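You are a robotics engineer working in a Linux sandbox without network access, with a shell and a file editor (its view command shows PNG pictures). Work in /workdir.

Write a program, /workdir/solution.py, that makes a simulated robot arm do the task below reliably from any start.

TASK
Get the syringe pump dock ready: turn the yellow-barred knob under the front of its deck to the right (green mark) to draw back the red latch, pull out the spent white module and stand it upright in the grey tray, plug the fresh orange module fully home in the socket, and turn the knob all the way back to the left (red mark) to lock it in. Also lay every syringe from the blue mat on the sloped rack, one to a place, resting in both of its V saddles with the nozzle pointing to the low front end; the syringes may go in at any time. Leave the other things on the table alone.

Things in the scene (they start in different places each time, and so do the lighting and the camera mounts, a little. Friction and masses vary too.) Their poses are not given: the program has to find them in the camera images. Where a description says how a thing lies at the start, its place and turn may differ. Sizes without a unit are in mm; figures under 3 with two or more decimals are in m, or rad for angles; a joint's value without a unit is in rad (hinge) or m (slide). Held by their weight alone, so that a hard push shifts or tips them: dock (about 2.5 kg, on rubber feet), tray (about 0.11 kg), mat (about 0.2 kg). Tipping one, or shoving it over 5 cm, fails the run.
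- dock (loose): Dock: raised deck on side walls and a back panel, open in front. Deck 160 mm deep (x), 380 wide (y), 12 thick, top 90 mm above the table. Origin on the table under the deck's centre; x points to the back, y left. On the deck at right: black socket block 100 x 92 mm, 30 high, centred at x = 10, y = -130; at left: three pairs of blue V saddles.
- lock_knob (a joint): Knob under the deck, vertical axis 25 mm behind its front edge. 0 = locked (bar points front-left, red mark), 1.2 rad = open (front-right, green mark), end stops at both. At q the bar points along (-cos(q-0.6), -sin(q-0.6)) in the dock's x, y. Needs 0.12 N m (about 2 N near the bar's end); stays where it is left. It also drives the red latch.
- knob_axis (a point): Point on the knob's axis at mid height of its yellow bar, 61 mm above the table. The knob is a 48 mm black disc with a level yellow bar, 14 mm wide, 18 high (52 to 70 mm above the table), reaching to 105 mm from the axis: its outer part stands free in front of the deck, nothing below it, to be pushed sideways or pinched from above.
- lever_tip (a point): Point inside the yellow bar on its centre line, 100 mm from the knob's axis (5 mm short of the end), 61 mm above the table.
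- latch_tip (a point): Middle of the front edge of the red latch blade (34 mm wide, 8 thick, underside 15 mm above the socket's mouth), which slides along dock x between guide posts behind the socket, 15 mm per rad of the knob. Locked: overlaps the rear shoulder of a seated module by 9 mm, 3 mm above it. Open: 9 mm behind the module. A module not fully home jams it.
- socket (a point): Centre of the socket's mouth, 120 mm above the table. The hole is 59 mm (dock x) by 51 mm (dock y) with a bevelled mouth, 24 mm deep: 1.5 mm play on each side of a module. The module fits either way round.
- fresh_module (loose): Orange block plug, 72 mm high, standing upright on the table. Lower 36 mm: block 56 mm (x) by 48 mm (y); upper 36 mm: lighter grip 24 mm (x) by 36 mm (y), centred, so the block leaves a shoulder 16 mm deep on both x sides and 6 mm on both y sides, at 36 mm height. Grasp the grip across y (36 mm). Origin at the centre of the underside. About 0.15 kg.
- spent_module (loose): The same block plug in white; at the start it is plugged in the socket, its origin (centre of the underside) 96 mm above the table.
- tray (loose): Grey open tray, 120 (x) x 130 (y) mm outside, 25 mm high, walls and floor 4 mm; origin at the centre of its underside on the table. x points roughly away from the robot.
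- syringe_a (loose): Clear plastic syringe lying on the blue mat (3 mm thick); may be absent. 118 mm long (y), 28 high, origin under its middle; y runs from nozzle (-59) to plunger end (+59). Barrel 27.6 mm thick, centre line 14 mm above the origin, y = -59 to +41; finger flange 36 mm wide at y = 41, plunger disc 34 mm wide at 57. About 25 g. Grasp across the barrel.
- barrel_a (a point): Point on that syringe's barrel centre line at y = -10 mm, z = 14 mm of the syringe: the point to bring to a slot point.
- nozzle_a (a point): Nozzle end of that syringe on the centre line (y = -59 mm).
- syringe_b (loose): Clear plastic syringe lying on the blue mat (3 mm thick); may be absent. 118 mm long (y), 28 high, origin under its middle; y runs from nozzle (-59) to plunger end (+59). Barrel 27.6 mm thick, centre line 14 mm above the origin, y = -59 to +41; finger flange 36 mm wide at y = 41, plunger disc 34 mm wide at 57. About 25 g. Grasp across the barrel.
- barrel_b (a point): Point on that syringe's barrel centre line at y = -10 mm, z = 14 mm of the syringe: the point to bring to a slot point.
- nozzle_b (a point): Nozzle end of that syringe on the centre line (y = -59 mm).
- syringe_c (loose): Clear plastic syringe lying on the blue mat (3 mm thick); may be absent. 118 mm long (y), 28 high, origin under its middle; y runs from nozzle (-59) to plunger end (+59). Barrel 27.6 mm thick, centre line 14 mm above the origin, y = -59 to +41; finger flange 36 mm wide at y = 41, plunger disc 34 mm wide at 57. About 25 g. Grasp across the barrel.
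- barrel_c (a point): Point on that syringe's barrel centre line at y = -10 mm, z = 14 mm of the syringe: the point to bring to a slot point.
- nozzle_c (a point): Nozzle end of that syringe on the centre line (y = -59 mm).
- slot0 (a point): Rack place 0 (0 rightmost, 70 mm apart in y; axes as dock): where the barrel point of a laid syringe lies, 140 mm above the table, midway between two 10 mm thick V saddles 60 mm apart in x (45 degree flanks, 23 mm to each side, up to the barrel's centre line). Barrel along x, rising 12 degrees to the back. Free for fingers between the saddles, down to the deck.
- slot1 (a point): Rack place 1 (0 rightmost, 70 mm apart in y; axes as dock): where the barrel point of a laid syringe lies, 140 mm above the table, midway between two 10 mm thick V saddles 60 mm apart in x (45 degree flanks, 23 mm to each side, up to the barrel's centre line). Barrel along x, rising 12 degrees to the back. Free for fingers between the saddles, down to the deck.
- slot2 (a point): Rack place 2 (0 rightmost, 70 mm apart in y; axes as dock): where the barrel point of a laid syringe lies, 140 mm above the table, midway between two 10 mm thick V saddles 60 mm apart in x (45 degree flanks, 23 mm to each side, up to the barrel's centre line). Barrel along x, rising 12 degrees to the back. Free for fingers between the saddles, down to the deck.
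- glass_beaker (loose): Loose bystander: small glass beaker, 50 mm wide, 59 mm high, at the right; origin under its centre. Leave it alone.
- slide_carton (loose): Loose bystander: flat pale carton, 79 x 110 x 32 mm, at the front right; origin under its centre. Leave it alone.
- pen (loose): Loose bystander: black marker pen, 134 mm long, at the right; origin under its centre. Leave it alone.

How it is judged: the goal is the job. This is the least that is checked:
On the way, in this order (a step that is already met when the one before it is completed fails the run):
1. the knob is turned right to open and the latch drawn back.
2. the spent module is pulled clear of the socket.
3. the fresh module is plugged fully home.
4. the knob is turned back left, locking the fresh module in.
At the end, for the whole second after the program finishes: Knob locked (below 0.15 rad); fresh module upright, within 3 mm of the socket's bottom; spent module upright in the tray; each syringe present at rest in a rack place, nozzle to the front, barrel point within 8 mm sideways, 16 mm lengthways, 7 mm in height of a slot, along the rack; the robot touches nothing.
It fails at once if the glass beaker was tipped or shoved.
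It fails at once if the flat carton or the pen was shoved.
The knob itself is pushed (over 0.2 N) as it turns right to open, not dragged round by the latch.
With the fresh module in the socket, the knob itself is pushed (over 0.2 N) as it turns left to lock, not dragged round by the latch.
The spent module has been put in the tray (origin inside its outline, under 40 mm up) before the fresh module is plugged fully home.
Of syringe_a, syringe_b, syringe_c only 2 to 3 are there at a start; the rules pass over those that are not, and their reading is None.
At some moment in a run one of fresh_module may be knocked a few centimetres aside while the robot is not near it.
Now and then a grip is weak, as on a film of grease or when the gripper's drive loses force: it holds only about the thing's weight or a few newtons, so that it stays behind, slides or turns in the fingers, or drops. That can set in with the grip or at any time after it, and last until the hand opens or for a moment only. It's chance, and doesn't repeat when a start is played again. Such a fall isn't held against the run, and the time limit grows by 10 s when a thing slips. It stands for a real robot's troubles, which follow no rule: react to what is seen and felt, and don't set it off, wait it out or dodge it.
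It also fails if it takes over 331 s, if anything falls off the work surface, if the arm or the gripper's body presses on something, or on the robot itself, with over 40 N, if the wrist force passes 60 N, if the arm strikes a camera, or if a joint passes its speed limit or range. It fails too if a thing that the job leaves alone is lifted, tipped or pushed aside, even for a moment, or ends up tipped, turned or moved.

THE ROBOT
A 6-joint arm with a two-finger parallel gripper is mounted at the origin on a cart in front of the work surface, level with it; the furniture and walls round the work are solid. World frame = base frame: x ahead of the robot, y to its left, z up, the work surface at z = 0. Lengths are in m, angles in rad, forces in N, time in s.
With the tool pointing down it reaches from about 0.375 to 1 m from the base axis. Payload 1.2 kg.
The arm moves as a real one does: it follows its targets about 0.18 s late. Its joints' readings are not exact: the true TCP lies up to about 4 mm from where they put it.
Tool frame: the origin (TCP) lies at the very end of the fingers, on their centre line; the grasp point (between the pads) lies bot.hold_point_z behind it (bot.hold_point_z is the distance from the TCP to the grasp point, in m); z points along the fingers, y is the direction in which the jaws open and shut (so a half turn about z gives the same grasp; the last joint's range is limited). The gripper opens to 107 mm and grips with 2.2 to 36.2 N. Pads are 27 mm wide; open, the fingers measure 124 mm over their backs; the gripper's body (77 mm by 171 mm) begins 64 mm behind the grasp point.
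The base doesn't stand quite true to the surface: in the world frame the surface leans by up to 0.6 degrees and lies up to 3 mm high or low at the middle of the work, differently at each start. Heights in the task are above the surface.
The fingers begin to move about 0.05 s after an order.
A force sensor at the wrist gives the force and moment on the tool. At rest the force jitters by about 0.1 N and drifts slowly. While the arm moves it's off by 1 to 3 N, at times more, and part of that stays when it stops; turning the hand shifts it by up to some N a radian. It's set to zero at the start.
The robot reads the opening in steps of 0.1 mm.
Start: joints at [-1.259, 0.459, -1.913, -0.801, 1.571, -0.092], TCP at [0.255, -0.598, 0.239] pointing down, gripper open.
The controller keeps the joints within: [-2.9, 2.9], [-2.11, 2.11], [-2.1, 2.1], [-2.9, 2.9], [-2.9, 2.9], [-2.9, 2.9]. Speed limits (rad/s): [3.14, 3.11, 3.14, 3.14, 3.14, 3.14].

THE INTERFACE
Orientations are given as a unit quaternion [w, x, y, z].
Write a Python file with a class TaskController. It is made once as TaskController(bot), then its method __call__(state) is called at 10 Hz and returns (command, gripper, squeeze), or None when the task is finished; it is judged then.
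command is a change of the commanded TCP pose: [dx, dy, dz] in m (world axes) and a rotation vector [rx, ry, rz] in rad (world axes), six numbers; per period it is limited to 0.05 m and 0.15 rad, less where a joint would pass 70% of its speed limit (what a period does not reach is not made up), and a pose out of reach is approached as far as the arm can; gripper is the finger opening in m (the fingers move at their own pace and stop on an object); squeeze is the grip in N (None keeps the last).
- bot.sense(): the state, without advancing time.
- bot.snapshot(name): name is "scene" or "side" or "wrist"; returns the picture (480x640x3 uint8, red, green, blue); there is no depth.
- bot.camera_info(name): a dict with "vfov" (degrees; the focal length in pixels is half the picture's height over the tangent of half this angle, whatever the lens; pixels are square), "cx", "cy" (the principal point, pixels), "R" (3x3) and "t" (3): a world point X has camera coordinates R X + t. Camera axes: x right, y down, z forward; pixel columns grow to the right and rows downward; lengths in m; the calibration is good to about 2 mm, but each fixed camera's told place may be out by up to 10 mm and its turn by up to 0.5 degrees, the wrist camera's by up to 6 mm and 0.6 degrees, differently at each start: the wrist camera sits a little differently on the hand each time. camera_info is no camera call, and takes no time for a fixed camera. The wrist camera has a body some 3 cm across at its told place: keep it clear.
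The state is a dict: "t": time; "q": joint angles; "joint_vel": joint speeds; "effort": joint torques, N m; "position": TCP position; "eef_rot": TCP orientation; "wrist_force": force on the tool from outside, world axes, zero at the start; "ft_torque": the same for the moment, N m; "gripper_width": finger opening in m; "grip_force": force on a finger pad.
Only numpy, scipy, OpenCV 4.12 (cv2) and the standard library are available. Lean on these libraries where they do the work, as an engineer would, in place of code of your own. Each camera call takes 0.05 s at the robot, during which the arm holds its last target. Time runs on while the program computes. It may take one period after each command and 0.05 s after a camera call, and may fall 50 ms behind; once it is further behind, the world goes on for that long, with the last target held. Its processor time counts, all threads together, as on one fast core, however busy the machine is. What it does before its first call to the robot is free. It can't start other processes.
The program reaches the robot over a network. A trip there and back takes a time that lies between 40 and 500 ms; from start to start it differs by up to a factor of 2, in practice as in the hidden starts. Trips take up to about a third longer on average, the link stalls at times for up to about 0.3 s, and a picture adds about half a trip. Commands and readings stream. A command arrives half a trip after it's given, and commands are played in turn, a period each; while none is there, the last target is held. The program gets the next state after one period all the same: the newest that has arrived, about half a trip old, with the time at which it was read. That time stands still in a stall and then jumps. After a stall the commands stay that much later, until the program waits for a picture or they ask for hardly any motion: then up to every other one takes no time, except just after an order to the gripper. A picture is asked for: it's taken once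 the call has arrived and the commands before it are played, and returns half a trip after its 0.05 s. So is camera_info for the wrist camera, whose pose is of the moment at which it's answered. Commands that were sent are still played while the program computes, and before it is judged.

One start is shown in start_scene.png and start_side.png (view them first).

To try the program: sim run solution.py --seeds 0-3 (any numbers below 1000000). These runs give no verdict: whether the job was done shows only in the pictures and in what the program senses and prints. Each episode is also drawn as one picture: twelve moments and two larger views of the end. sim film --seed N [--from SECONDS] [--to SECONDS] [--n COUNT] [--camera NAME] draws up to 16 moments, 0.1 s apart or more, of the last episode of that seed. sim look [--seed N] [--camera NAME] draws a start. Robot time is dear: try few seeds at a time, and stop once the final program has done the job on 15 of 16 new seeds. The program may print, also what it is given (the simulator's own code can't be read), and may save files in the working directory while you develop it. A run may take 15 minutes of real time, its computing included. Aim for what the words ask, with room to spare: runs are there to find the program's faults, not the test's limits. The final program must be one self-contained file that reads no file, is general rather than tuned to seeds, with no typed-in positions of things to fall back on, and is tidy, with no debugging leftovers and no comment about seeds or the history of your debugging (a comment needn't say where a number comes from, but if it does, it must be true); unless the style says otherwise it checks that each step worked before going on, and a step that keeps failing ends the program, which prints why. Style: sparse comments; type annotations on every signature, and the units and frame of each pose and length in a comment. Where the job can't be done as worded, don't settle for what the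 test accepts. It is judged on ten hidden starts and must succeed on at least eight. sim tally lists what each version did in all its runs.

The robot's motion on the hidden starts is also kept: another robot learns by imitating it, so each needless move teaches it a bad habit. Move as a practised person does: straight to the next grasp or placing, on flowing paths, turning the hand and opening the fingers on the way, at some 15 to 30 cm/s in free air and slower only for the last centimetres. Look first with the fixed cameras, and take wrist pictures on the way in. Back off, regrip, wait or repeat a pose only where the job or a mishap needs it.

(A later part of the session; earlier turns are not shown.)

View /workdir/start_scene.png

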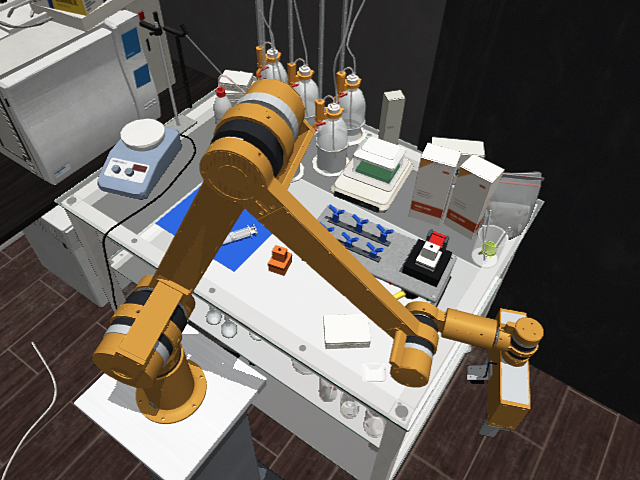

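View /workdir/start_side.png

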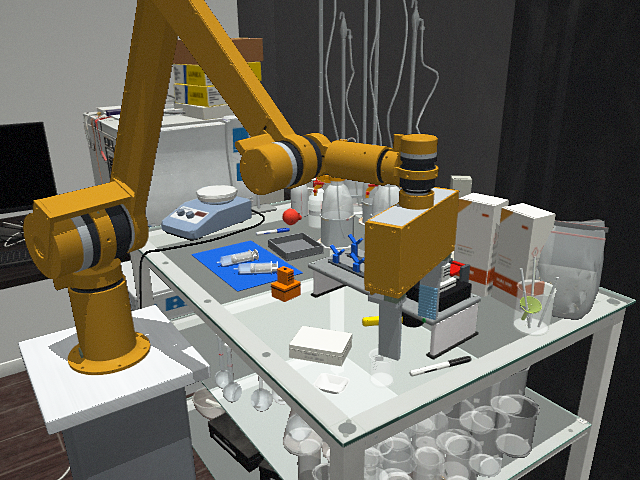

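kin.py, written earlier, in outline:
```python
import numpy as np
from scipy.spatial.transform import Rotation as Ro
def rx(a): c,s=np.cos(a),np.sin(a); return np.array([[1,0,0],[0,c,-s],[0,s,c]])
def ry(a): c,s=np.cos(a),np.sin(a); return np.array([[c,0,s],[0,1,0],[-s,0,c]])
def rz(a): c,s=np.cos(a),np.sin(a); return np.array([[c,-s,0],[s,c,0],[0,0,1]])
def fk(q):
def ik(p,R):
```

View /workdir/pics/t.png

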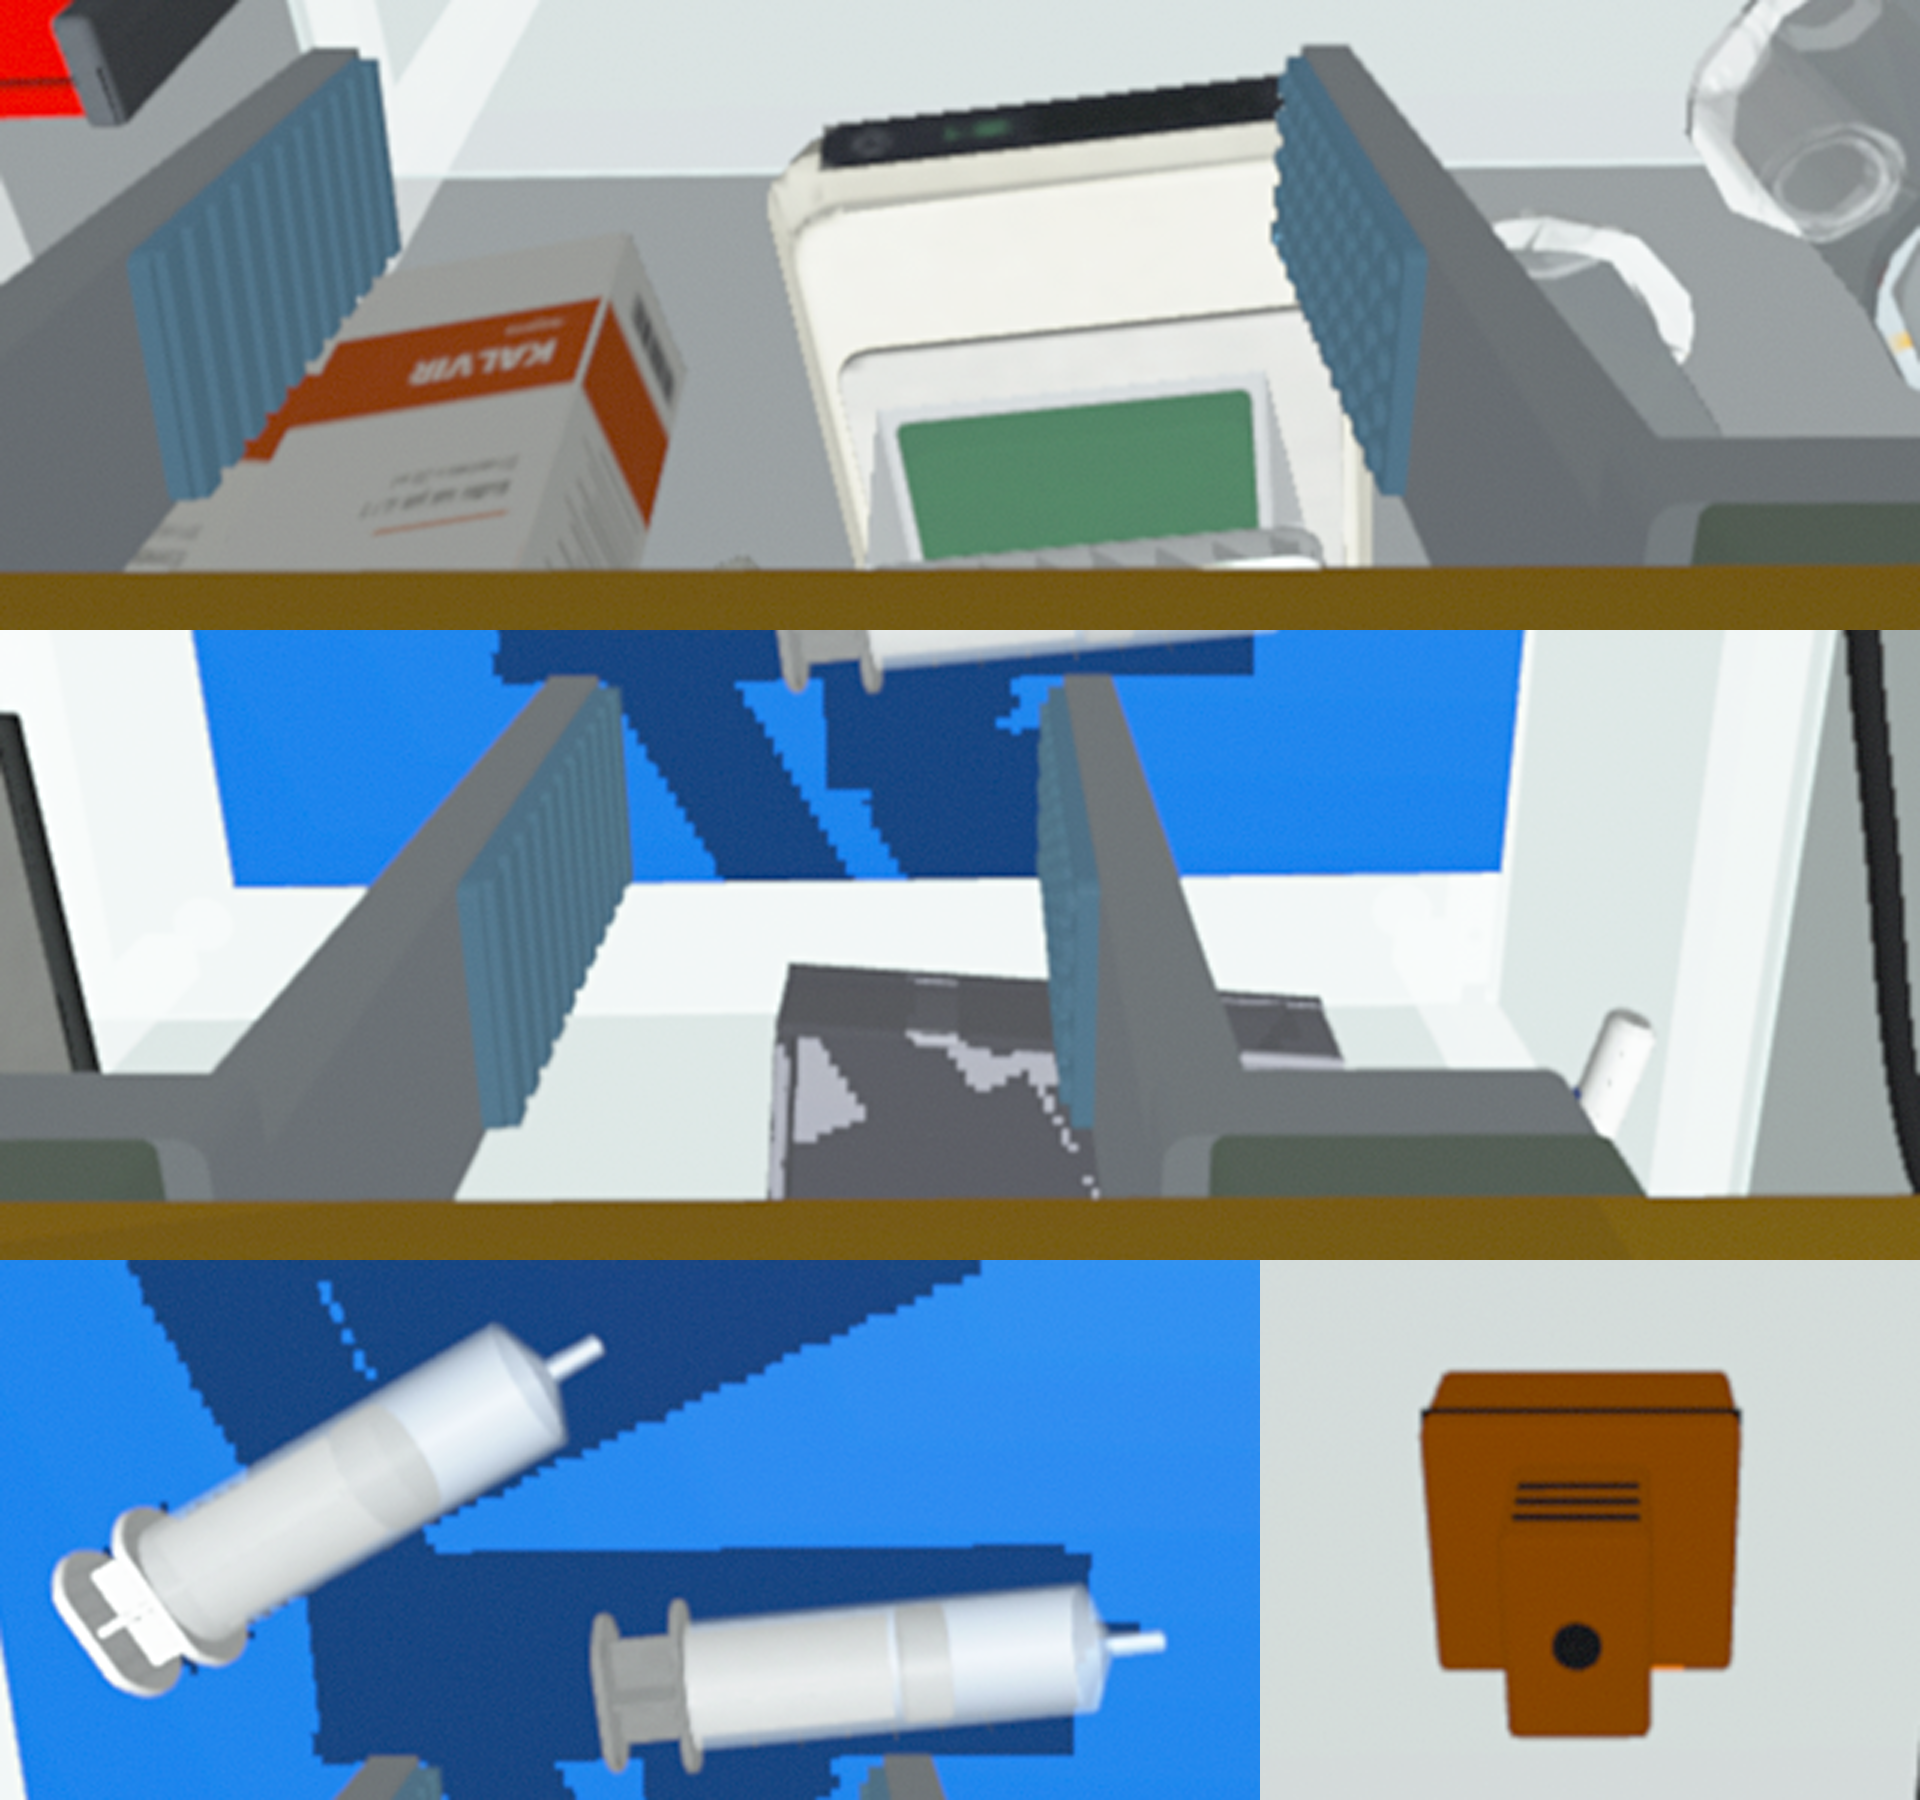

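```bash
cd /workdir; sed -e 's/s2_/s2_/' probe2.py > /dev/null; sim run probe2.py --seeds 4-5 | head -5; cat > vis.py <<'E'
import numpy as np, cv2
from typing import NamedTuple
from scipy.optimize import least_squares
from kin import *
class Part(NamedTuple):
    pts: np.ndarray
    radius: float
    paint: str
CORNERS=np.array([[x,y,z] for x in(-1,1) for y in(-1,1) for z in(-1,1)],float)
def box(c,s,paint,r=0,R=np.eye(3)): return Part((np.array(c)+(CORNERS*(np.array(s)/2-r))@R.T)/1000,r/1000,paint)
def ramp(v,a,b): return np.clip((v-a)/(b-a),0,1)
def paint(c,kind):
    r,g,b=c[...,0],c[...,1],c[...,2]
    if kind=='blue': return ramp((b-r)/(b+10),.35,.7)
    if kind=='pad': return ramp((b-r)/(b+10),.14,.36)*(1-ramp((b-r)/(b+10),.62,.8))
    if kind=='red': return ramp((r-np.maximum(g,b))/(r+10),.35,.7)
    if kind=='orange': return ramp((r-b)/(r+10),.35,.7)*(1-ramp(g/(r+1),.6,.68))
    if kind=='body': return ramp((r-b)/(r+10),.25,.6)
    if kind=='yellow': return ramp((g-b)/(g+10),.3,.65)*ramp(g/(r+1),.68,.76)
    if kind=='white': return ramp(np.minimum(g,b),30,85)
    if kind=='black': return 1-ramp(c.max(-1),25,65)
    if kind=='clear': return 1-ramp((b-r)/(b+10),.4,.8)
def proj(K,P): return K[0]*P[:,:2]/P[:,2:]+K[1:]
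def intr(ci): return np.array([240/np.tan(np.radians(ci['vfov'])/2),ci['cx'],ci['cy']])
def outline(K,parts,V,step):
    uv=proj(K,V);out=[];k=0
    for n,p in enumerate(parts):
        m=len(p.pts)
        if V[k:k+m,2].min()>.02:
            h=cv2.convexHull(uv[k:k+m].astype('f4'),returnPoints=False)[:,0]+k
            i,j=h,np.roll(h,-1);L=np.linalg.norm(uv[j]-uv[i],axis=1)
            cnt=np.where(L>1.5,np.ceil(L/step),0).astype(int);e=np.repeat(np.arange(len(h)),cnt)
            a=(np.arange(len(e))-np.repeat(np.cumsum(cnt)-cnt,cnt)+.5)/cnt[e]
            out.append(np.c_[i[e],j[e],a,np.full(len(e),n)])
        k+=m
    o=np.vstack(out);i,j,a,n=o[:,0].astype(int),o[:,1].astype(int),o[:,2:3],o[:,3].astype(int)
    d=uv[j]-uv[i];N=np.c_[d[:,1],-d[:,0]]/np.linalg.norm(d,axis=1)[:,None]
    return i,j,a,n,N
def spots(K,V,i,j,a,N,rad):
    P=V[i]*(1-a)+V[j]*a
    return proj(K,P)+N*(K[0]*rad/P[:,2])[:,None]
def edges(im,uv,N,kinds,reach):
    s=np.arange(-reach-3,reach+3.01,.5)
    g=(uv[:,None]+N[:,None]*s[None,:,None]).astype('f4')
    c=cv2.remap(im,g[...,0],g[...,1],cv2.INTER_LINEAR,borderMode=cv2.BORDER_REPLICATE).astype('f4')
    sc=np.zeros((len(uv),len(s)-12))
    for k in set(kinds):
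        m=kinds==k
        if k=='any':
            p=np.log(c[m]+20);sc[m]=np.minimum(np.abs(p[:,3:-9]-p[:,9:-3]).max(-1)*2.5,1)*.7+.3*np.minimum(np.abs(p[:,5:-7]-p[:,7:-5]).max(-1),1)
        else:
            p=paint(c[m],k);sc[m]=(p[:,1:-11]+p[:,3:-9]+p[:,5:-7]-p[:,7:-5]-p[:,9:-3]-p[:,11:-1])/3
    b=np.argmax(sc-.25*np.abs(s[6:-6])/reach,1);r=np.arange(len(uv))
    w=c[r[:,None],b[:,None]+np.arange(1,12)];dc=w[:,0]-w[:,-1]
    f=np.clip(((w-w[:,-1:])*dc[:,None]).sum(-1)/((dc*dc).sum(-1)[:,None]+1),0,1)
    return s[b+1]+(f.sum(1)-.5)*.5, sc[r,b]>.45
def observe(im,K,parts,V,reach,step=5,hide=None):
    i,j,a,n,N=outline(K,parts,V,step);rad=np.array([p.radius for p in parts])[n];kinds=np.array([p.paint for p in parts])[n]
    uv=spots(K,V,i,j,a,N,rad)
    ok=(uv>4).all(1)&(uv<(635,475)).all(1)&(kinds!='')
    U=proj(K,V);k=0;masks={}
    for p in parts:
        m=masks.setdefault(p.paint,np.zeros((480,640),'u1'));L=len(p.pts)
        if V[k:k+L,2].min()>.02:
            h=np.round(cv2.convexHull(U[k:k+L].astype('f4'))*16).astype('i4');cv2.fillConvexPoly(m,h,1,shift=4)
            t=int(2*K[0]*p.radius/V[k:k+L,2].mean())
            if t>0: cv2.polylines(m,[h],True,1,t,shift=4)
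        k+=L
    o=np.clip(np.round(uv+2.5*N),0,(639,479)).astype(int)
    for kk,m in masks.items():
        if kk!='any': ok&=~((kinds==kk)&(m[o[:,1],o[:,0]]>0))
    if hide is not None: ok&=hide[o[:,1],o[:,0]]==0
    i,j,a,N,rad,kinds,uv=[x[ok] for x in (i,j,a,N,rad,kinds,uv)]
    d,g=edges(im,uv,N,kinds,reach)
    T=uv+N*d[:,None];i,j,a,N,rad,T=[x[g] for x in (i,j,a,N,rad,T)]
    return (lambda V:((spots(K,V,i,j,a,N,rad)-T)*N).sum(1)),uv,T
def verts(parts): return np.vstack([p.pts for p in parts])
def draw(im,uv,T,k=2):
    o=cv2.resize((255*(im[...,::-1]/255)**.7).astype('u1'),None,fx=k,fy=k,interpolation=cv2.INTER_CUBIC)
    for p in T: cv2.circle(o,tuple(np.round(((p+.5)*k-.5)*16).astype(int)),24,(0,255,0),-1,cv2.LINE_AA,4)
    for p in uv: cv2.circle(o,tuple(np.round(((p+.5)*k-.5)*16).astype(int)),14,(255,0,255),-1,cv2.LINE_AA,4)
    return o
E
cat > c1.py <<'E'
import pickle,glob
from vis import *
np.set_printoptions(precision=5,suppress=True,linewidth=200)
log,pics=pickle.load(open(sorted(glob.glob('d/s2_*'))[0],'rb'))
def T(st): return st['position'],Ro.from_quat(st['eef_rot'],scalar_first=True).as_matrix()
for p in pics[2:4]+pics[6:9]:
    P,R=T(p['st']);c=p['ci'];print(R.T@(-c['R'].T@c['t']-P),Ro.from_matrix(R.T@c['R'].T).as_rotvec(),p['st']['gripper_width'])
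def back(p,u,v,ax,val,tool=True):
    c=p['ci'];K=intr(c);o=-c['R'].T@c['t'];d=c['R'].T@np.array([(u-K[1])/K[0],(v-K[2])/K[0],1])
    if tool: P,R=T(p['st']);o=R.T@(o-P);d=R.T@d
    return (o+d*(val-o[ax])/d[ax])*1000
p=pics[9]
for n,u,v in [('Ltip',104,286),('Ltipin',119,286),('Lpadtip',126,290),('Lpadtop',43,356),('Rtip',449,285),('Rtipin',434,285),('Rpadtop',476,354),('Rbase',553,415),('Lback',0,365)]: print(n,back(p,u,v,0,.0135))
for n,u,v in [('Lpadtip',133,353),('Lpadtop',57,436),('Rpadtop',469,435)]: print(n,back(p,u,v,0,-.0135))
print(back(p,320,460,0,.0385),back(p,320,460,2,-.0755))
for u,v in[(205,116),(326,112),(460,105),(208,226),(331,221),(454,219)]: print(back(p,u,v,2,.13,False))
for u,v in[(500,245),(535,0),(92,258)]: print(back(p,u,v,2,.09,False))
p=pics[3]
print('deck',back(p,170,145,2,.09,False),back(p,639,122,2,.09,False),'dot',back(p,267,350,2,.168,False),'bar',back(p,374,22,2,.061,False),back(p,311,128,2,.061,False))
for u,v in[(258,400),(308,399)]: print(back(p,u,v,2,.143,False))
E
python3 c1.py
```

```text
seed 4: ran (36.53 s)
  peaks (forces smoothed over 0.04 s; joint_speed as a share of its limit): {'wrist_N': 0.72, 'joint_speed': 0.44}
seed 5: ran (35.24 s)
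  peaks (forces smoothed over 0.04 s; joint_speed as a share of its limit): {'wrist_N': 0.39, 'joint_speed': 0.43}
seed 4 drawn, picture: /workdir/pics/film_14_4.png
[ 0.07402  0.01644 -0.15703] [-0.21494 -0.2141   1.56001] 0.106708
[ 0.074    0.01648 -0.15703] [-0.21498 -0.214    1.55996] 0.106708
[ 0.07401  0.01644 -0.15695] [-0.21493 -0.21401  1.56002] 0.05994
[ 0.07403  0.01646 -0.15701] [-0.21489 -0.21411  1.55998] 0.05994
[ 0.07402  0.01644 -0.15702] [-0.21496 -0.21408  1.56001] 0.030043999999999998
Ltip [ 13.5     -60.96017  -5.00779]
Ltipin [ 13.5     -55.6913   -5.00701]
Lpadtip [ 13.5     -51.70712  -8.7033 ]
Lpadtop [ 13.5     -54.57364 -52.54116]
Rtip [13.5     60.53135 -4.03901]
Rtipin [13.5     55.22748 -4.03982]
Rpadtop [ 13.5      55.09858 -51.5631 ]
Rbase [ 13.5      63.17662 -75.83444]
Lback [ 13.5     -62.56935 -56.77943]
Lpadtip [-13.5     -54.27293  -3.77626]
Lpadtop [-13.5     -57.41045 -48.64653]
Rpadtop [-13.5      56.58668 -48.26228]
[  38.5       16.03261 -116.72756] [  2.17966  15.5604  -75.5    ]
[ 531.4289  -126.62509  130.     ]
[529.28783 -62.09865 130.     ]
[525.59943   8.67458 130.     ]
[ 596.53409 -132.4327   130.     ]
[593.23388 -58.98309 130.     ]
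[591.92011  14.00749 130.     ]
[630.75562  61.64139  90.     ]
[476.17565  54.31711  90.     ]
[ 641.30871 -229.64047   90.     ]
deck [ 483.09795 -316.85012   90.     ] [474.41152 -46.71261  90.     ] dot [ 572.66182 -257.98944  168.     ] bar [ 423.00319 -196.11889   61.     ] [ 484.41136 -234.47132   61.     ]
[ 646.4263 -273.9363  143.    ]
[ 645.56703 -239.73451  143.     ]
```

```bash
cd /workdir; cat > c2.py <<'E'
import pickle,glob
from vis import *
from scipy.sparse import lil_matrix
np.set_printoptions(precision=2,suppress=True,linewidth=200)
HE_P=np.array([.07401,.01645,-.15702]);HE_R=Ro.from_rotvec([-0.21495,-0.21407,1.56]).as_matrix()
def rv(v): return cv2.Rodrigues(np.array(v,float))[0]
def T(st): return st['position'],Ro.from_quat(st['eef_rot'],scalar_first=True).as_matrix()
S0=dict(px=13.,p0=0.,p1=2.5,z0=2.,z1=49.,fx=13.5,f0=2.,f1=7.2,f2=9.,bx=38.5,bz=116.,
  sx=0.,sy=10.,ay=14.,az=-9.,al=28.,at=6.,pw=14.,ky=-130.,lx1=85.,lz=0.,mw=0.,dr=4.,ar=1.,mr=1.5,br=4.,kr=2.,band=0.3,bandz=30.)
def fingers(s,w):
    w=w*500;o=[]
    for g in(-1,1):
        o.append(box((0,g*(w+(s['p0']+s['p1'])/2),-(s['z0']+s['z1'])/2),(2*s['px'],s['p1']-s['p0'],s['z1']-s['z0']),'pad'))
        o.append(Part(np.array([[x*s['fx'],g*(w+y),z] for x in(-1,1) for y,z in((s['f0'],0),(s['f1'],0),(s['f0'],-76),(s['f2'],-76))])/1000,0,'any'))
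    o.append(box((0,16,-s['bz']-5),(2*s['bx'],80,10),'body'))
    return o
def dock(s):
    o=[];T12=ry(-np.radians(12))
    for k in range(3):
        for x in(-30,30):
            c=np.array([s['sx']+x,s['sy']+70*k,140+x*.2126])
            for g in(-1,1): o.append(box(c+(0,g*s['ay'],s['az']),(10,s['al'],s['at']),'blue',s['ar'],rx(g*np.pi/4)))
            o.append(box((c[0],c[1],(c[2]-22+94)/2),(10,s['pw'],c[2]-22-94),'blue',s['ar']))
    o.append(box((10,-130,105),(100,92,30),'black',s['kr']))
    o.append(box((10,-130,126),(56,48,12),'white',s['mr']));o.append(box((10,-130,150),(24,36,36),'white',s['mr']))
    a=np.linspace(0,2*np.pi,12,endpoint=False)
    o.append(Part(np.c_[10+s['dr']*np.cos(a),-130+s['dr']*np.sin(a),168+0*a]/1000,0,'black'))
    o.append(box(((29+s['lx1'])/2,-130,139),(s['lx1']-29,34,8),'red',1))
    R=rz(-.6);o.append(box(np.array([-55,s['ky'],61])+R@(-70,0,0),(70,14,18),'yellow',s['br'],R))
    o.append(box((0,0,84),(160,380,12),'any',2))
    return o
def tocam(V,c): return (V-HE_P-c[:3]/1000)@(HE_R@rv(c[3:]/1000))
def hidemask(K,s,w,c):
    m=np.zeros((480,640),'u1')
    for p in fingers(s,w): cv2.fillConvexPoly(m,cv2.convexHull(proj(K,tocam(p.pts,c)).astype('i4')),1)
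    m[410:]=1
    return cv2.dilate(m,np.ones((9,9)))
runs=[[p for p in pickle.load(open(f,'rb'))[1] if p['n']=='wrist'] for f in sorted(glob.glob('d/s2_*'))]
if __name__=='__main__':
  keys=list(S0);s=dict(S0);K=intr(runs[0][0]['ci'])
  C=np.zeros((len(runs),6));D=np.zeros((len(runs),6));Ee=np.zeros((len(runs),11,6))
  def dcam(V,d,p,c,e):
    P,R=T(p['st']);W=V@rv(d[3:]/1000).T+d[:3]/1000
    return tocam(((W-P)@R)@rv(e[3:]/1000)+e[:3]/1000,c)
  for r,run in enumerate(runs):
    p=run[0]
    for reach in(20,14,8,4,3):
        F=[q for q in fingers(s,p['st']['gripper_width']) if q.paint!='any'];V=verts(F)
        f,uv,Tt=observe(p['im'],K,F,tocam(V,C[r]),reach if reach<10 else reach+10)
        C[r]=least_squares(lambda c:np.r_[f(tocam(V,c)),c[:3]/3,c[3:]/4],C[r],loss='cauchy',f_scale=reach/3).x
    print(C[r])
    p=run[1];im=p['im'].astype('f4');ci=p['ci']
    m=(paint(im,'red')>.5)&(im[...,1]<.15*im[...,0]);n,l,st,ce=cv2.connectedComponentsWithStats(m.astype('u1'));u,v=ce[1+st[1:,4].argmax()]
    o=-ci['R'].T@ci['t'];d=ci['R'].T@np.array([(u-K[1])/K[0],(v-K[2])/K[0],1]);L=(o+d*(.143-o[2])/d[2])*1000
    best=None;Pt=dock(s);V=verts(Pt);h=hidemask(K,s,p['st']['gripper_width'],C[r])
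    for yaw in(-.2,-.1,0,.1,.2):
        d=np.r_[L-rz(yaw)@(66,-130,143),0,0,yaw*1000]
        for reach in(20,12,8,4):
            f,uv,Tt=observe(p['im'],K,Pt,dcam(V,d,p,C[r],np.zeros(6)),reach,hide=h)
            x=least_squares(lambda d:np.r_[f(dcam(V,d,p,C[r],np.zeros(6))),d[2:5]/2],d,loss='cauchy',f_scale=reach/3);d=x.x
        sc=(abs(x.fun)<1.5).sum()
        if best is None or sc>best[0]: best=sc,d
    D[r]=best[1];print(best)
  nk=len(keys)
  for reach in(8,6,4,3,3):
    obs=[];tiles=[]
    for r,run in enumerate(runs):
        for k,p in enumerate(run):
            w=p['st']['gripper_width'];F=fingers(s,w)
            f,uv,Tt=observe(p['im'],K,F,tocam(verts(F),C[r]),reach,8);g=None
            if 1<=k<=7:
                Pt=dock(s);g,u2,T2=observe(p['im'],K,Pt,dcam(verts(Pt),D[r],p,C[r],Ee[r,k]),reach,6,hidemask(K,s,w,C[r]));uv=np.r_[uv,u2];Tt=np.r_[Tt,T2]
            obs.append((r,k,p,w,f,g))
            if r==0 and k in(1,2,4,5): tiles.append(draw(p['im'],uv,Tt,1.5))
    def unpack(x):
        n=len(runs);return dict(zip(keys,x[:nk])),x[nk:nk+6*n].reshape(n,6),x[nk+6*n:nk+12*n].reshape(n,6),x[nk+12*n:].reshape(n,11,6)
    def res(x):
        s,C,D,Ee=unpack(x);V=verts(dock(s));o=[];FF={}
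        for r,k,p,w,f,g in obs:
            o.append(f(tocam(verts(fingers(s,w)),C[r]))*.6)
            if g:o.append(g(dcam(V,D[r],p,C[r],Ee[r,k])))
        o=np.concatenate(o);o=np.sign(o)*np.sqrt(np.log1p((o/(reach/4))**2))*(reach/4)
        return np.r_[o,(x[:nk]-list(S0.values()))/5,(C/[3,3,3,5,5,5]).ravel(),(Ee/[.15,.15,.15,.4,.4,.4]).ravel()]
    x=np.r_[[s[k] for k in keys],C.ravel(),D.ravel(),Ee.ravel()]
    z=least_squares(res,x,max_nfev=5);s,C,D,Ee=unpack(z.x)
    print(reach,np.median(abs(z.fun)),{k:round(float(v),2) for k,v in s.items()});print(C);print(D)
  print(Ee[0])
  cv2.imwrite('pics/t.png',np.vstack([np.hstack(tiles[:2]),np.hstack(tiles[2:])]))
  pickle.dump((s,C,D,Ee),open('d/cal.pk','wb'))
E
time python3 c2.py
```

View /workdir/pics/t.png

```text
[-0.85 -0.17  0.91  7.97  4.96  1.74]
(np.int64(252), array([ 565.43, -130.89,  -11.2 ,  -21.3 ,  -32.62,   24.45]))
[ -1.83  -0.43  -2.33 -14.65  -2.81  -2.88]
(np.int64(340), array([ 565.53, -121.77,   -1.73,    4.53,   -3.13, -132.93]))
[ 0.53  1.01 -4.78 -9.3  -1.13  7.1 ]
(np.int64(291), array([ 581.54, -184.96,   -3.22,   -3.38,  -22.15,  100.62]))
8 0.3522916591932703 {'px': 12.34, 'p0': -0.16, 'p1': 2.68, 'z0': 2.32, 'z1': 48.23, 'fx': 12.87, 'f0': 0.51, 'f1': 8.33, 'f2': 9.98, 'bx': 21.35, 'bz': 96.07, 'sx': 1.67, 'sy': 2.71, 'ay': 12.22, 'az': -11.42, 'al': 21.75, 'at': 3.72, 'pw': 14.45, 'ky': -123.29, 'lx1': 83.24, 'lz': -0.0, 'mw': -0.0, 'dr': 4.79, 'ar': 0.21, 'mr': 1.15, 'br': 4.34, 'kr': 1.47, 'band': 0.3, 'bandz': 30.0}
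[[-1.15  0.4   1.43  7.02  2.19  4.72]
 [-4.68 -0.52 -3.25  3.72 -1.8  -1.05]
 [-2.01  1.14 -5.55  6.29 -1.36  9.06]]
[[ 560.71 -128.8    -4.34   -0.96   -6.61   28.82]
 [ 562.33 -122.46   -2.95    6.03    8.53 -132.34]
 [ 572.26 -182.97    1.28   -0.92   19.3   100.97]]
6 0.3507952067826698 {'px': 12.35, 'p0': -0.16, 'p1': 2.73, 'z0': 1.51, 'z1': 47.37, 'fx': 12.86, 'f0': 0.14, 'f1': 8.43, 'f2': 10.13, 'bx': 22.38, 'bz': 96.56, 'sx': 1.22, 'sy': 0.76, 'ay': 11.69, 'az': -11.15, 'al': 24.18, 'at': 3.35, 'pw': 14.33, 'ky': -122.37, 'lx1': 82.39, 'lz': 0.0, 'mw': -0.0, 'dr': 4.29, 'ar': -0.39, 'mr': 0.99, 'br': 4.48, 'kr': 1.06, 'band': 0.3, 'bandz': 30.0}
[[-1.18  0.45  2.13  7.37  1.99  5.03]
 [-4.52 -0.42 -2.51  3.3  -2.07 -0.62]
 [-2.02  1.29 -4.78  6.97 -1.95 10.  ]]
[[ 560.2  -128.58   -4.11    2.64   -1.78   28.86]
 [ 562.17 -122.58   -3.3     6.63   10.86 -132.69]
 [ 571.46 -182.59    1.44   -1.     24.57   99.69]]
4 0.3191013090836839 {'px': 12.37, 'p0': -0.16, 'p1': 2.74, 'z0': 1.11, 'z1': 47.0, 'fx': 12.86, 'f0': 0.08, 'f1': 8.44, 'f2': 10.2, 'bx': 23.29, 'bz': 97.34, 'sx': 1.13, 'sy': 0.44, 'ay': 11.78, 'az': -10.87, 'al': 24.33, 'at': 4.25, 'pw': 14.87, 'ky': -122.15, 'lx1': 82.36, 'lz': 0.0, 'mw': -0.0, 'dr': 4.26, 'ar': -0.62, 'mr': 1.0, 'br': 4.52, 'kr': 0.75, 'band': 0.3, 'bandz': 30.0}
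[[-1.2   0.41  2.38  7.78  2.2   4.86]
 [-4.43 -0.48 -2.17  3.15 -1.73 -0.98]
 [-1.95  1.28 -4.45  6.94 -1.91  9.61]]
[[ 560.23 -128.69   -4.26    2.16   -2.59   29.21]
 [ 562.27 -122.63   -3.62    5.79   10.09 -132.71]
 [ 571.61 -182.58    1.18   -1.91   23.45   99.05]]
3 0.2937854369283821 {'px': 12.37, 'p0': -0.17, 'p1': 2.73, 'z0': 0.97, 'z1': 46.89, 'fx': 12.89, 'f0': 0.05, 'f1': 8.42, 'f2': 10.15, 'bx': 23.89, 'bz': 98.01, 'sx': 1.23, 'sy': 0.33, 'ay': 11.82, 'az': -10.72, 'al': 24.19, 'at': 4.61, 'pw': 15.05, 'ky': -121.94, 'lx1': 82.55, 'lz': -0.0, 'mw': 0.0, 'dr': 4.34, 'ar': -0.72, 'mr': 1.02, 'br': 4.42, 'kr': 0.52, 'band': 0.3, 'bandz': 30.0}
[[-1.29  0.34  2.44  8.4   2.63  4.7 ]
 [-4.45 -0.6  -2.04  3.39 -1.11 -1.44]
 [-1.96  1.16 -4.34  7.2  -1.25  9.22]]
[[ 560.23 -128.72   -4.39    1.46   -3.45   29.41]
 [ 562.4  -122.64   -3.81    5.27    8.53 -132.44]
 [ 571.81 -182.51    0.98   -2.03   20.99   99.22]]
3 0.2886075122866024 {'px': 12.38, 'p0': -0.17, 'p1': 2.74, 'z0': 0.96, 'z1': 46.88, 'fx': 12.89, 'f0': 0.05, 'f1': 8.43, 'f2': 10.16, 'bx': 24.57, 'bz': 98.85, 'sx': 1.25, 'sy': 0.31, 'ay': 11.87, 'az': -10.64, 'al': 23.95, 'at': 4.56, 'pw': 15.06, 'ky': -121.88, 'lx1': 82.61, 'lz': 0.0, 'mw': -0.0, 'dr': 4.36, 'ar': -0.83, 'mr': 1.03, 'br': 4.33, 'kr': 0.34, 'band': 0.3, 'bandz': 30.0}
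[[-1.29  0.36  2.38  8.5   2.55  4.69]
 [-4.4  -0.6  -2.01  3.17 -1.12 -1.63]
 [-1.92  1.16 -4.32  7.09 -1.29  9.05]]
[[ 560.19 -128.73   -4.35    1.34   -3.33   29.37]
 [ 562.46 -122.67   -3.82    5.12    8.03 -132.27]
 [ 571.91 -182.5     0.94   -1.99   19.91   99.31]]
[[ 0.   -0.    0.   -0.    0.   -0.  ]
 [-0.03  0.99  0.22  0.97 -0.09  0.1 ]
 [ 0.17  0.06 -0.14  0.23 -0.22  0.04]
 [ 0.09 -0.81 -0.07 -0.7  -0.13  0.36]
 [-0.22 -0.18  0.02 -0.25  0.19 -0.05]
 [-0.04 -0.48 -0.3  -0.74 -0.18  0.58]
 [ 0.07 -0.61  0.14 -0.67 -0.22  0.32]
 [-0.25  0.    0.1   0.24  0.05  0.13]
 [ 0.    0.   -0.   -0.    0.    0.  ]
 [ 0.   -0.    0.   -0.   -0.   -0.  ]
 [-0.   -0.    0.    0.    0.   -0.  ]]

real	1m19.011s
user	1m46.167s
sys	0m1.326s
```

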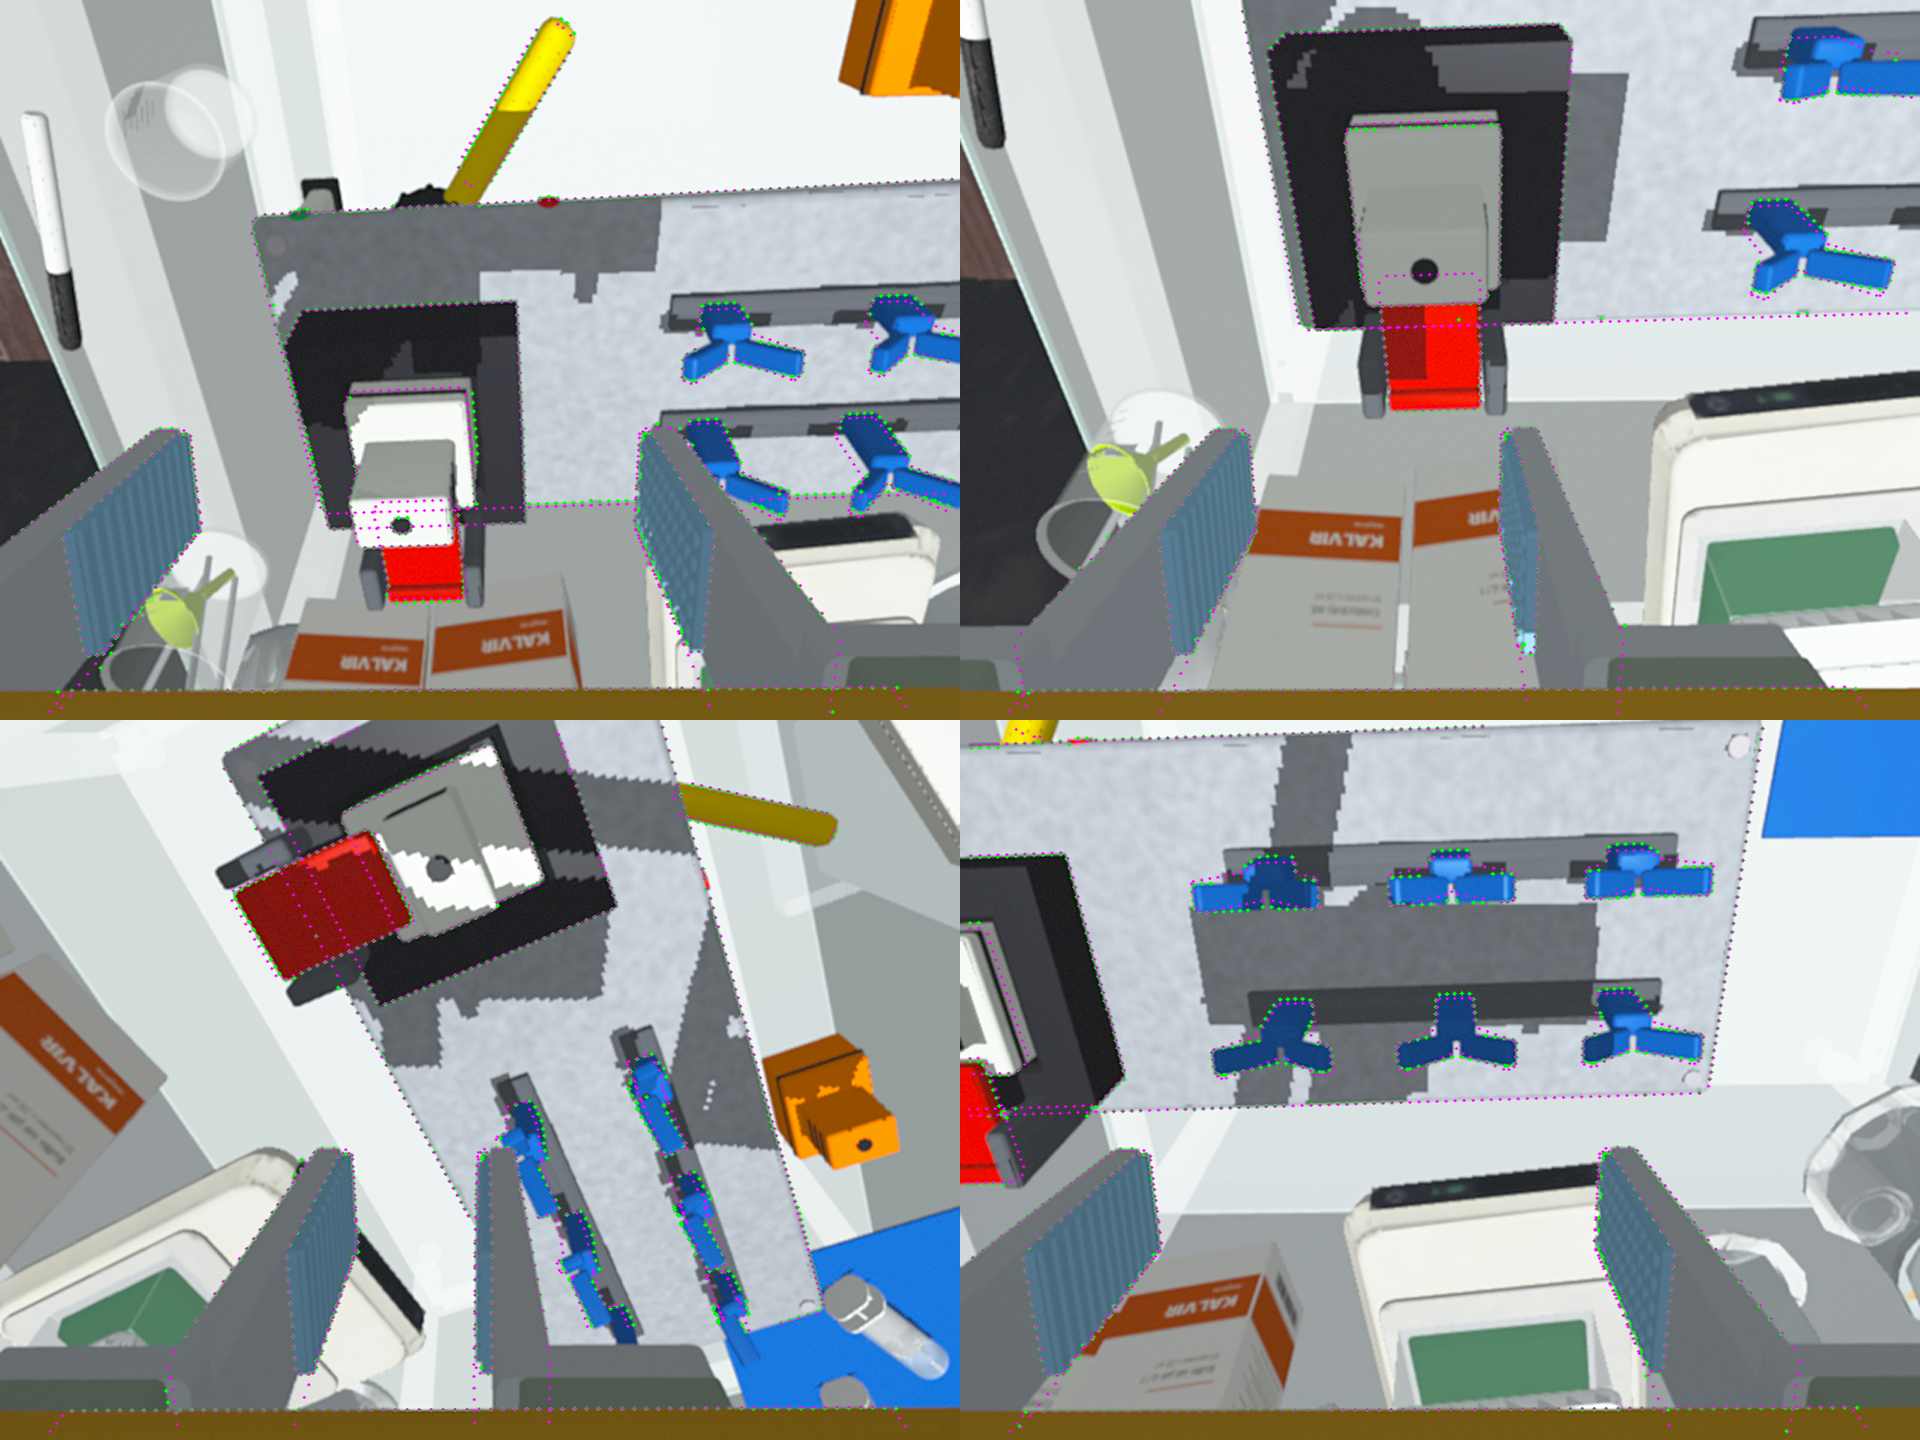

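```bash
cd /workdir; python3 - <<'E'
s=open('vis.py').read()
s=s.replace("def proj(K,P): return K[0]*P[:,:2]/P[:,2:]+K[1:]","DIST=np.zeros(4)\ndef proj(K,P):\n    x=P[:,:2]/P[:,2:];r2=np.minimum((x*x).sum(1)[:,None],1)\n    return K[0]*(1+DIST[1])*x*(1+DIST[0]*r2)+K[1:]+DIST[2:]")
s=s.replace("        else:\n            p=paint","        elif k in('light','dark','dot'):\n            p=np.log(c[m].mean(-1)+15)*(1 if k=='light' else -1);sc[m]=np.tanh((p[:,1:-11]+p[:,3:-9]+p[:,5:-7]-p[:,7:-5]-p[:,9:-3]-p[:,11:-1])/3)\n        else:\n            p=paint")
open('vis.py','w').write(s)
s=open('c2.py').read()
import re
s=re.sub(r"S0=dict\(.*?bandz=30.\)","S0=dict(px=12.4,p0=-.2,p1=2.7,z0=1.,z1=47.,fx=12.9,f0=0.,f1=8.4,f2=10.,bx=25.,bz=99.,sx=1.,sy=0.,ay=12.,az=-10.6,al=24.,at=5.,pw=15.,ky=-122.,lx1=82.6,dr=4.3,ar=0.5,mr=1.,br=4.3,kr=.5,bandz=30.,st=0.,k1=0.,df=0.,dcx=0.,dcy=0.,px2=10.,pt=22.)",s,flags=re.S)
s=s.replace("box(c+(0,g*s['ay'],s['az']),(10,s['al'],s['at']),'blue',s['ar'],rx(g*np.pi/4))","box(c+ry(-s['st']/30)@(0,g*s['ay'],s['az']),(10,s['al'],s['at']),'blue',s['ar'],ry(-s['st']/30)@rx(g*np.pi/4))")
s=s.replace("(c[2]-22+94)/2),(10,s['pw'],c[2]-22-94)","(c[2]-s['pt']+94)/2),(s['px2'],s['pw'],c[2]-s['pt']-94)")
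s=s.replace("(100,92,30),'black'","(100,92,30),'dark'").replace("box((10,-130,126),(56,48,12),'white'","box((10,-130,(132+96+s['bandz'])/2),(56,48,36-s['bandz']),'light'").replace("(24,36,36),'white'","(24,36,36),'light'").replace("/1000,0,'black'","/1000,0,'dot'")
s=s.replace("s,C,D,Ee=unpack(x);V=","s,C,D,Ee=unpack(x);DIST[:]=s['k1']/100,s['df']/300,s['dcx'],s['dcy'];V=")
s=s.replace("for reach in(8,6,4,3,3)","for reach in(8,5,3,3)").replace("max_nfev=5","max_nfev=7")
open('c2.py','w').write(s)
E
time python3 c2.py | tail -26
```

```text
 [ 572.22 -182.57    1.53   -2.69   15.37   98.83]]
3 0.27270883444556193 {'px': 12.38, 'p0': -0.16, 'p1': 2.73, 'z0': 0.75, 'z1': 46.21, 'fx': 12.87, 'f0': 0.02, 'f1': 8.45, 'f2': 10.19, 'bx': 26.91, 'bz': 100.6, 'sx': 0.94, 'sy': 0.26, 'ay': 12.0, 'az': -12.5, 'al': 26.64, 'at': 3.9, 'pw': 14.81, 'ky': -122.02, 'lx1': 82.34, 'dr': 4.12, 'ar': 0.55, 'mr': 1.12, 'br': 4.51, 'kr': 0.05, 'bandz': 29.14, 'st': 4.71, 'k1': 0.59, 'df': -2.96, 'dcx': -2.4, 'dcy': -1.13, 'px2': 15.38, 'pt': 17.74}
[[-1.58  0.29  4.07  9.85 -1.71  6.07]
 [-4.46 -0.7   0.01  3.29 -5.47 -0.94]
 [-1.96  1.13 -2.32  6.9  -5.95  9.9 ]]
[[ 560.3  -128.54   -3.54    1.8    -6.18   28.39]
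 [ 562.83 -122.53   -3.37    5.62    4.44 -132.53]
 [ 572.46 -182.41    1.48   -2.24   12.53   98.83]]
3 0.2721960067835814 {'px': 12.38, 'p0': -0.17, 'p1': 2.73, 'z0': 0.76, 'z1': 46.19, 'fx': 12.88, 'f0': 0.02, 'f1': 8.43, 'f2': 10.18, 'bx': 27.49, 'bz': 101.27, 'sx': 0.99, 'sy': 0.24, 'ay': 12.08, 'az': -12.44, 'al': 26.44, 'at': 3.88, 'pw': 14.76, 'ky': -121.81, 'lx1': 82.38, 'dr': 4.11, 'ar': 0.56, 'mr': 1.15, 'br': 4.47, 'kr': -0.05, 'bandz': 29.15, 'st': 4.63, 'k1': 0.57, 'df': -3.15, 'dcx': -2.43, 'dcy': -1.27, 'px2': 15.5, 'pt': 17.92}
[[-1.64  0.28  4.15 10.34 -1.72  6.12]
 [-4.43 -0.69  0.16  3.12 -5.55 -0.91]
 [-1.94  1.13 -2.18  6.9  -6.03  9.88]]
[[ 560.27 -128.54   -3.46    1.77   -6.26   28.48]
 [ 562.86 -122.51   -3.29    5.74    4.24 -132.56]
 [ 572.52 -182.36    1.54   -1.88   11.88   98.9 ]]
[[-0.   -0.   -0.    0.    0.    0.  ]
 [-0.01  1.04  0.19  1.   -0.11 -0.09]
 [ 0.18  0.13  0.03  0.13 -0.24 -0.12]
 [ 0.15 -0.51 -0.12 -0.53 -0.3   0.18]
 [ 0.02 -0.22  0.05 -0.18 -0.01  0.33]
 [-0.07 -0.45 -0.31 -0.88 -0.2   0.3 ]
 [ 0.23 -0.48  0.14 -0.65 -0.32  0.35]
 [-0.23 -0.05 -0.07  0.28  0.23  0.25]
 [ 0.   -0.    0.    0.    0.   -0.  ]
 [-0.    0.   -0.   -0.   -0.   -0.  ]
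 [ 0.   -0.   -0.   -0.    0.    0.  ]]

real	1m39.762s
user	2m12.170s
sys	0m3.594s
```

```bash
cd /workdir; python3 - <<'E'
s=open('c2.py').read()
import re
s=re.sub(r"S0=dict\(.*?pt=22.\)","S0=dict(px=12.4,p0=-.2,p1=2.7,z0=1.,z1=47.,fx=12.9,f0=0.,f1=8.4,f2=10.,bx=38.5,bz=116.,sx=1.,sy=0.,ay=12.,az=-12.4,al=26.,at=4.,pw=15.,ky=-122.,lx1=82.6,dr=4.1,ar=0.5,mr=1.,br=4.4,kr=.1,bandz=29.,st=5.,k1=0.,df=0.,dcx=0.,dcy=0.,px2=15.,pt=18.)\nimport sys\nFREE=float(sys.argv[1]) if len(sys.argv)>1 else 0",s,flags=re.S)
s=s.replace("DIST[:]=s['k1']/100,s['df']/300,s['dcx'],s['dcy']","DIST[:]=FREE*np.array([s['k1']/100,s['df']/300,s['dcx'],s['dcy']])")
s=s.replace("o=np.concatenate(o);o=np.sign(o)*np.sqrt(np.log1p((o/(reach/4))**2))*(reach/4)","o=np.concatenate(o)\n        if not Wt: Wt.append(1/np.sqrt(1+(o/(reach/5))**2))\n        o=o*Wt[0]")
s=s.replace("    def res(x):","    Wt=[]\n    def res(x):").replace("for reach in(8,5,3,3)","for reach in(10,8,6,5,4,3,3,3,3)").replace("max_nfev=7","max_nfev=3").replace("np.median(abs(z.fun))","z.cost,len(z.fun)")
open('c2.py','w').write(s)
E
export OMP_NUM_THREADS=1 OPENBLAS_NUM_THREADS=1; python3 c2.py 1 >o1 & python3 c2.py 0 > o0; wait; tail -18 o0 | head -7; tail -18 o1|head -7
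```

```text
3 1187.0839799071573 17318 {'px': 12.4, 'p0': -0.15, 'p1': 2.78, 'z0': 0.83, 'z1': 46.7, 'fx': 12.9, 'f0': 0.05, 'f1': 8.47, 'f2': 10.27, 'bx': 29.22, 'bz': 104.51, 'sx': 0.93, 'sy': 0.25, 'ay': 12.01, 'az': -12.31, 'al': 26.97, 'at': 3.42, 'pw': 14.76, 'ky': -121.84, 'lx1': 82.5, 'dr': 4.1, 'ar': 0.58, 'mr': 1.11, 'br': 4.37, 'kr': -0.23, 'bandz': 29.16, 'st': 4.78, 'k1': 0.0, 'df': 0.0, 'dcx': -0.0, 'dcy': 0.0, 'px2': 15.3, 'pt': 17.49}
[[-1.41  0.4   2.14  9.58  2.42  4.7 ]
 [-4.06 -0.59 -1.75  1.72 -1.23 -2.29]
 [-1.6   1.2  -4.13  5.73 -1.5   8.64]]
[[ 560.25 -128.79   -4.24    0.5    -6.04   29.52]
 [ 562.87 -122.77   -4.      4.47    4.36 -131.56]
 [ 572.51 -182.57    0.73   -3.09   13.03   99.97]]
3 1137.0568611241256 17314 {'px': 12.38, 'p0': -0.17, 'p1': 2.73, 'z0': 0.76, 'z1': 46.22, 'fx': 12.89, 'f0': 0.02, 'f1': 8.43, 'f2': 10.19, 'bx': 29.36, 'bz': 103.67, 'sx': 0.96, 'sy': 0.21, 'ay': 11.98, 'az': -12.47, 'al': 26.76, 'at': 3.95, 'pw': 14.82, 'ky': -121.81, 'lx1': 82.37, 'dr': 4.11, 'ar': 0.66, 'mr': 1.19, 'br': 4.45, 'kr': -0.31, 'bandz': 29.23, 'st': 4.66, 'k1': 0.55, 'df': -3.06, 'dcx': -2.78, 'dcy': -1.14, 'px2': 15.42, 'pt': 17.72}
[[-1.77  0.28  3.97 10.84 -2.39  6.35]
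 [-4.35 -0.7   0.16  2.5  -6.22 -0.93]
 [-1.88  1.14 -2.22  6.39 -6.74  9.86]]
[[ 560.19 -128.51   -3.46    1.51   -5.79   28.06]
 [ 562.91 -122.51   -3.33    5.45    4.17 -132.73]
 [ 572.51 -182.36    1.54   -2.07   12.09   98.73]]
```

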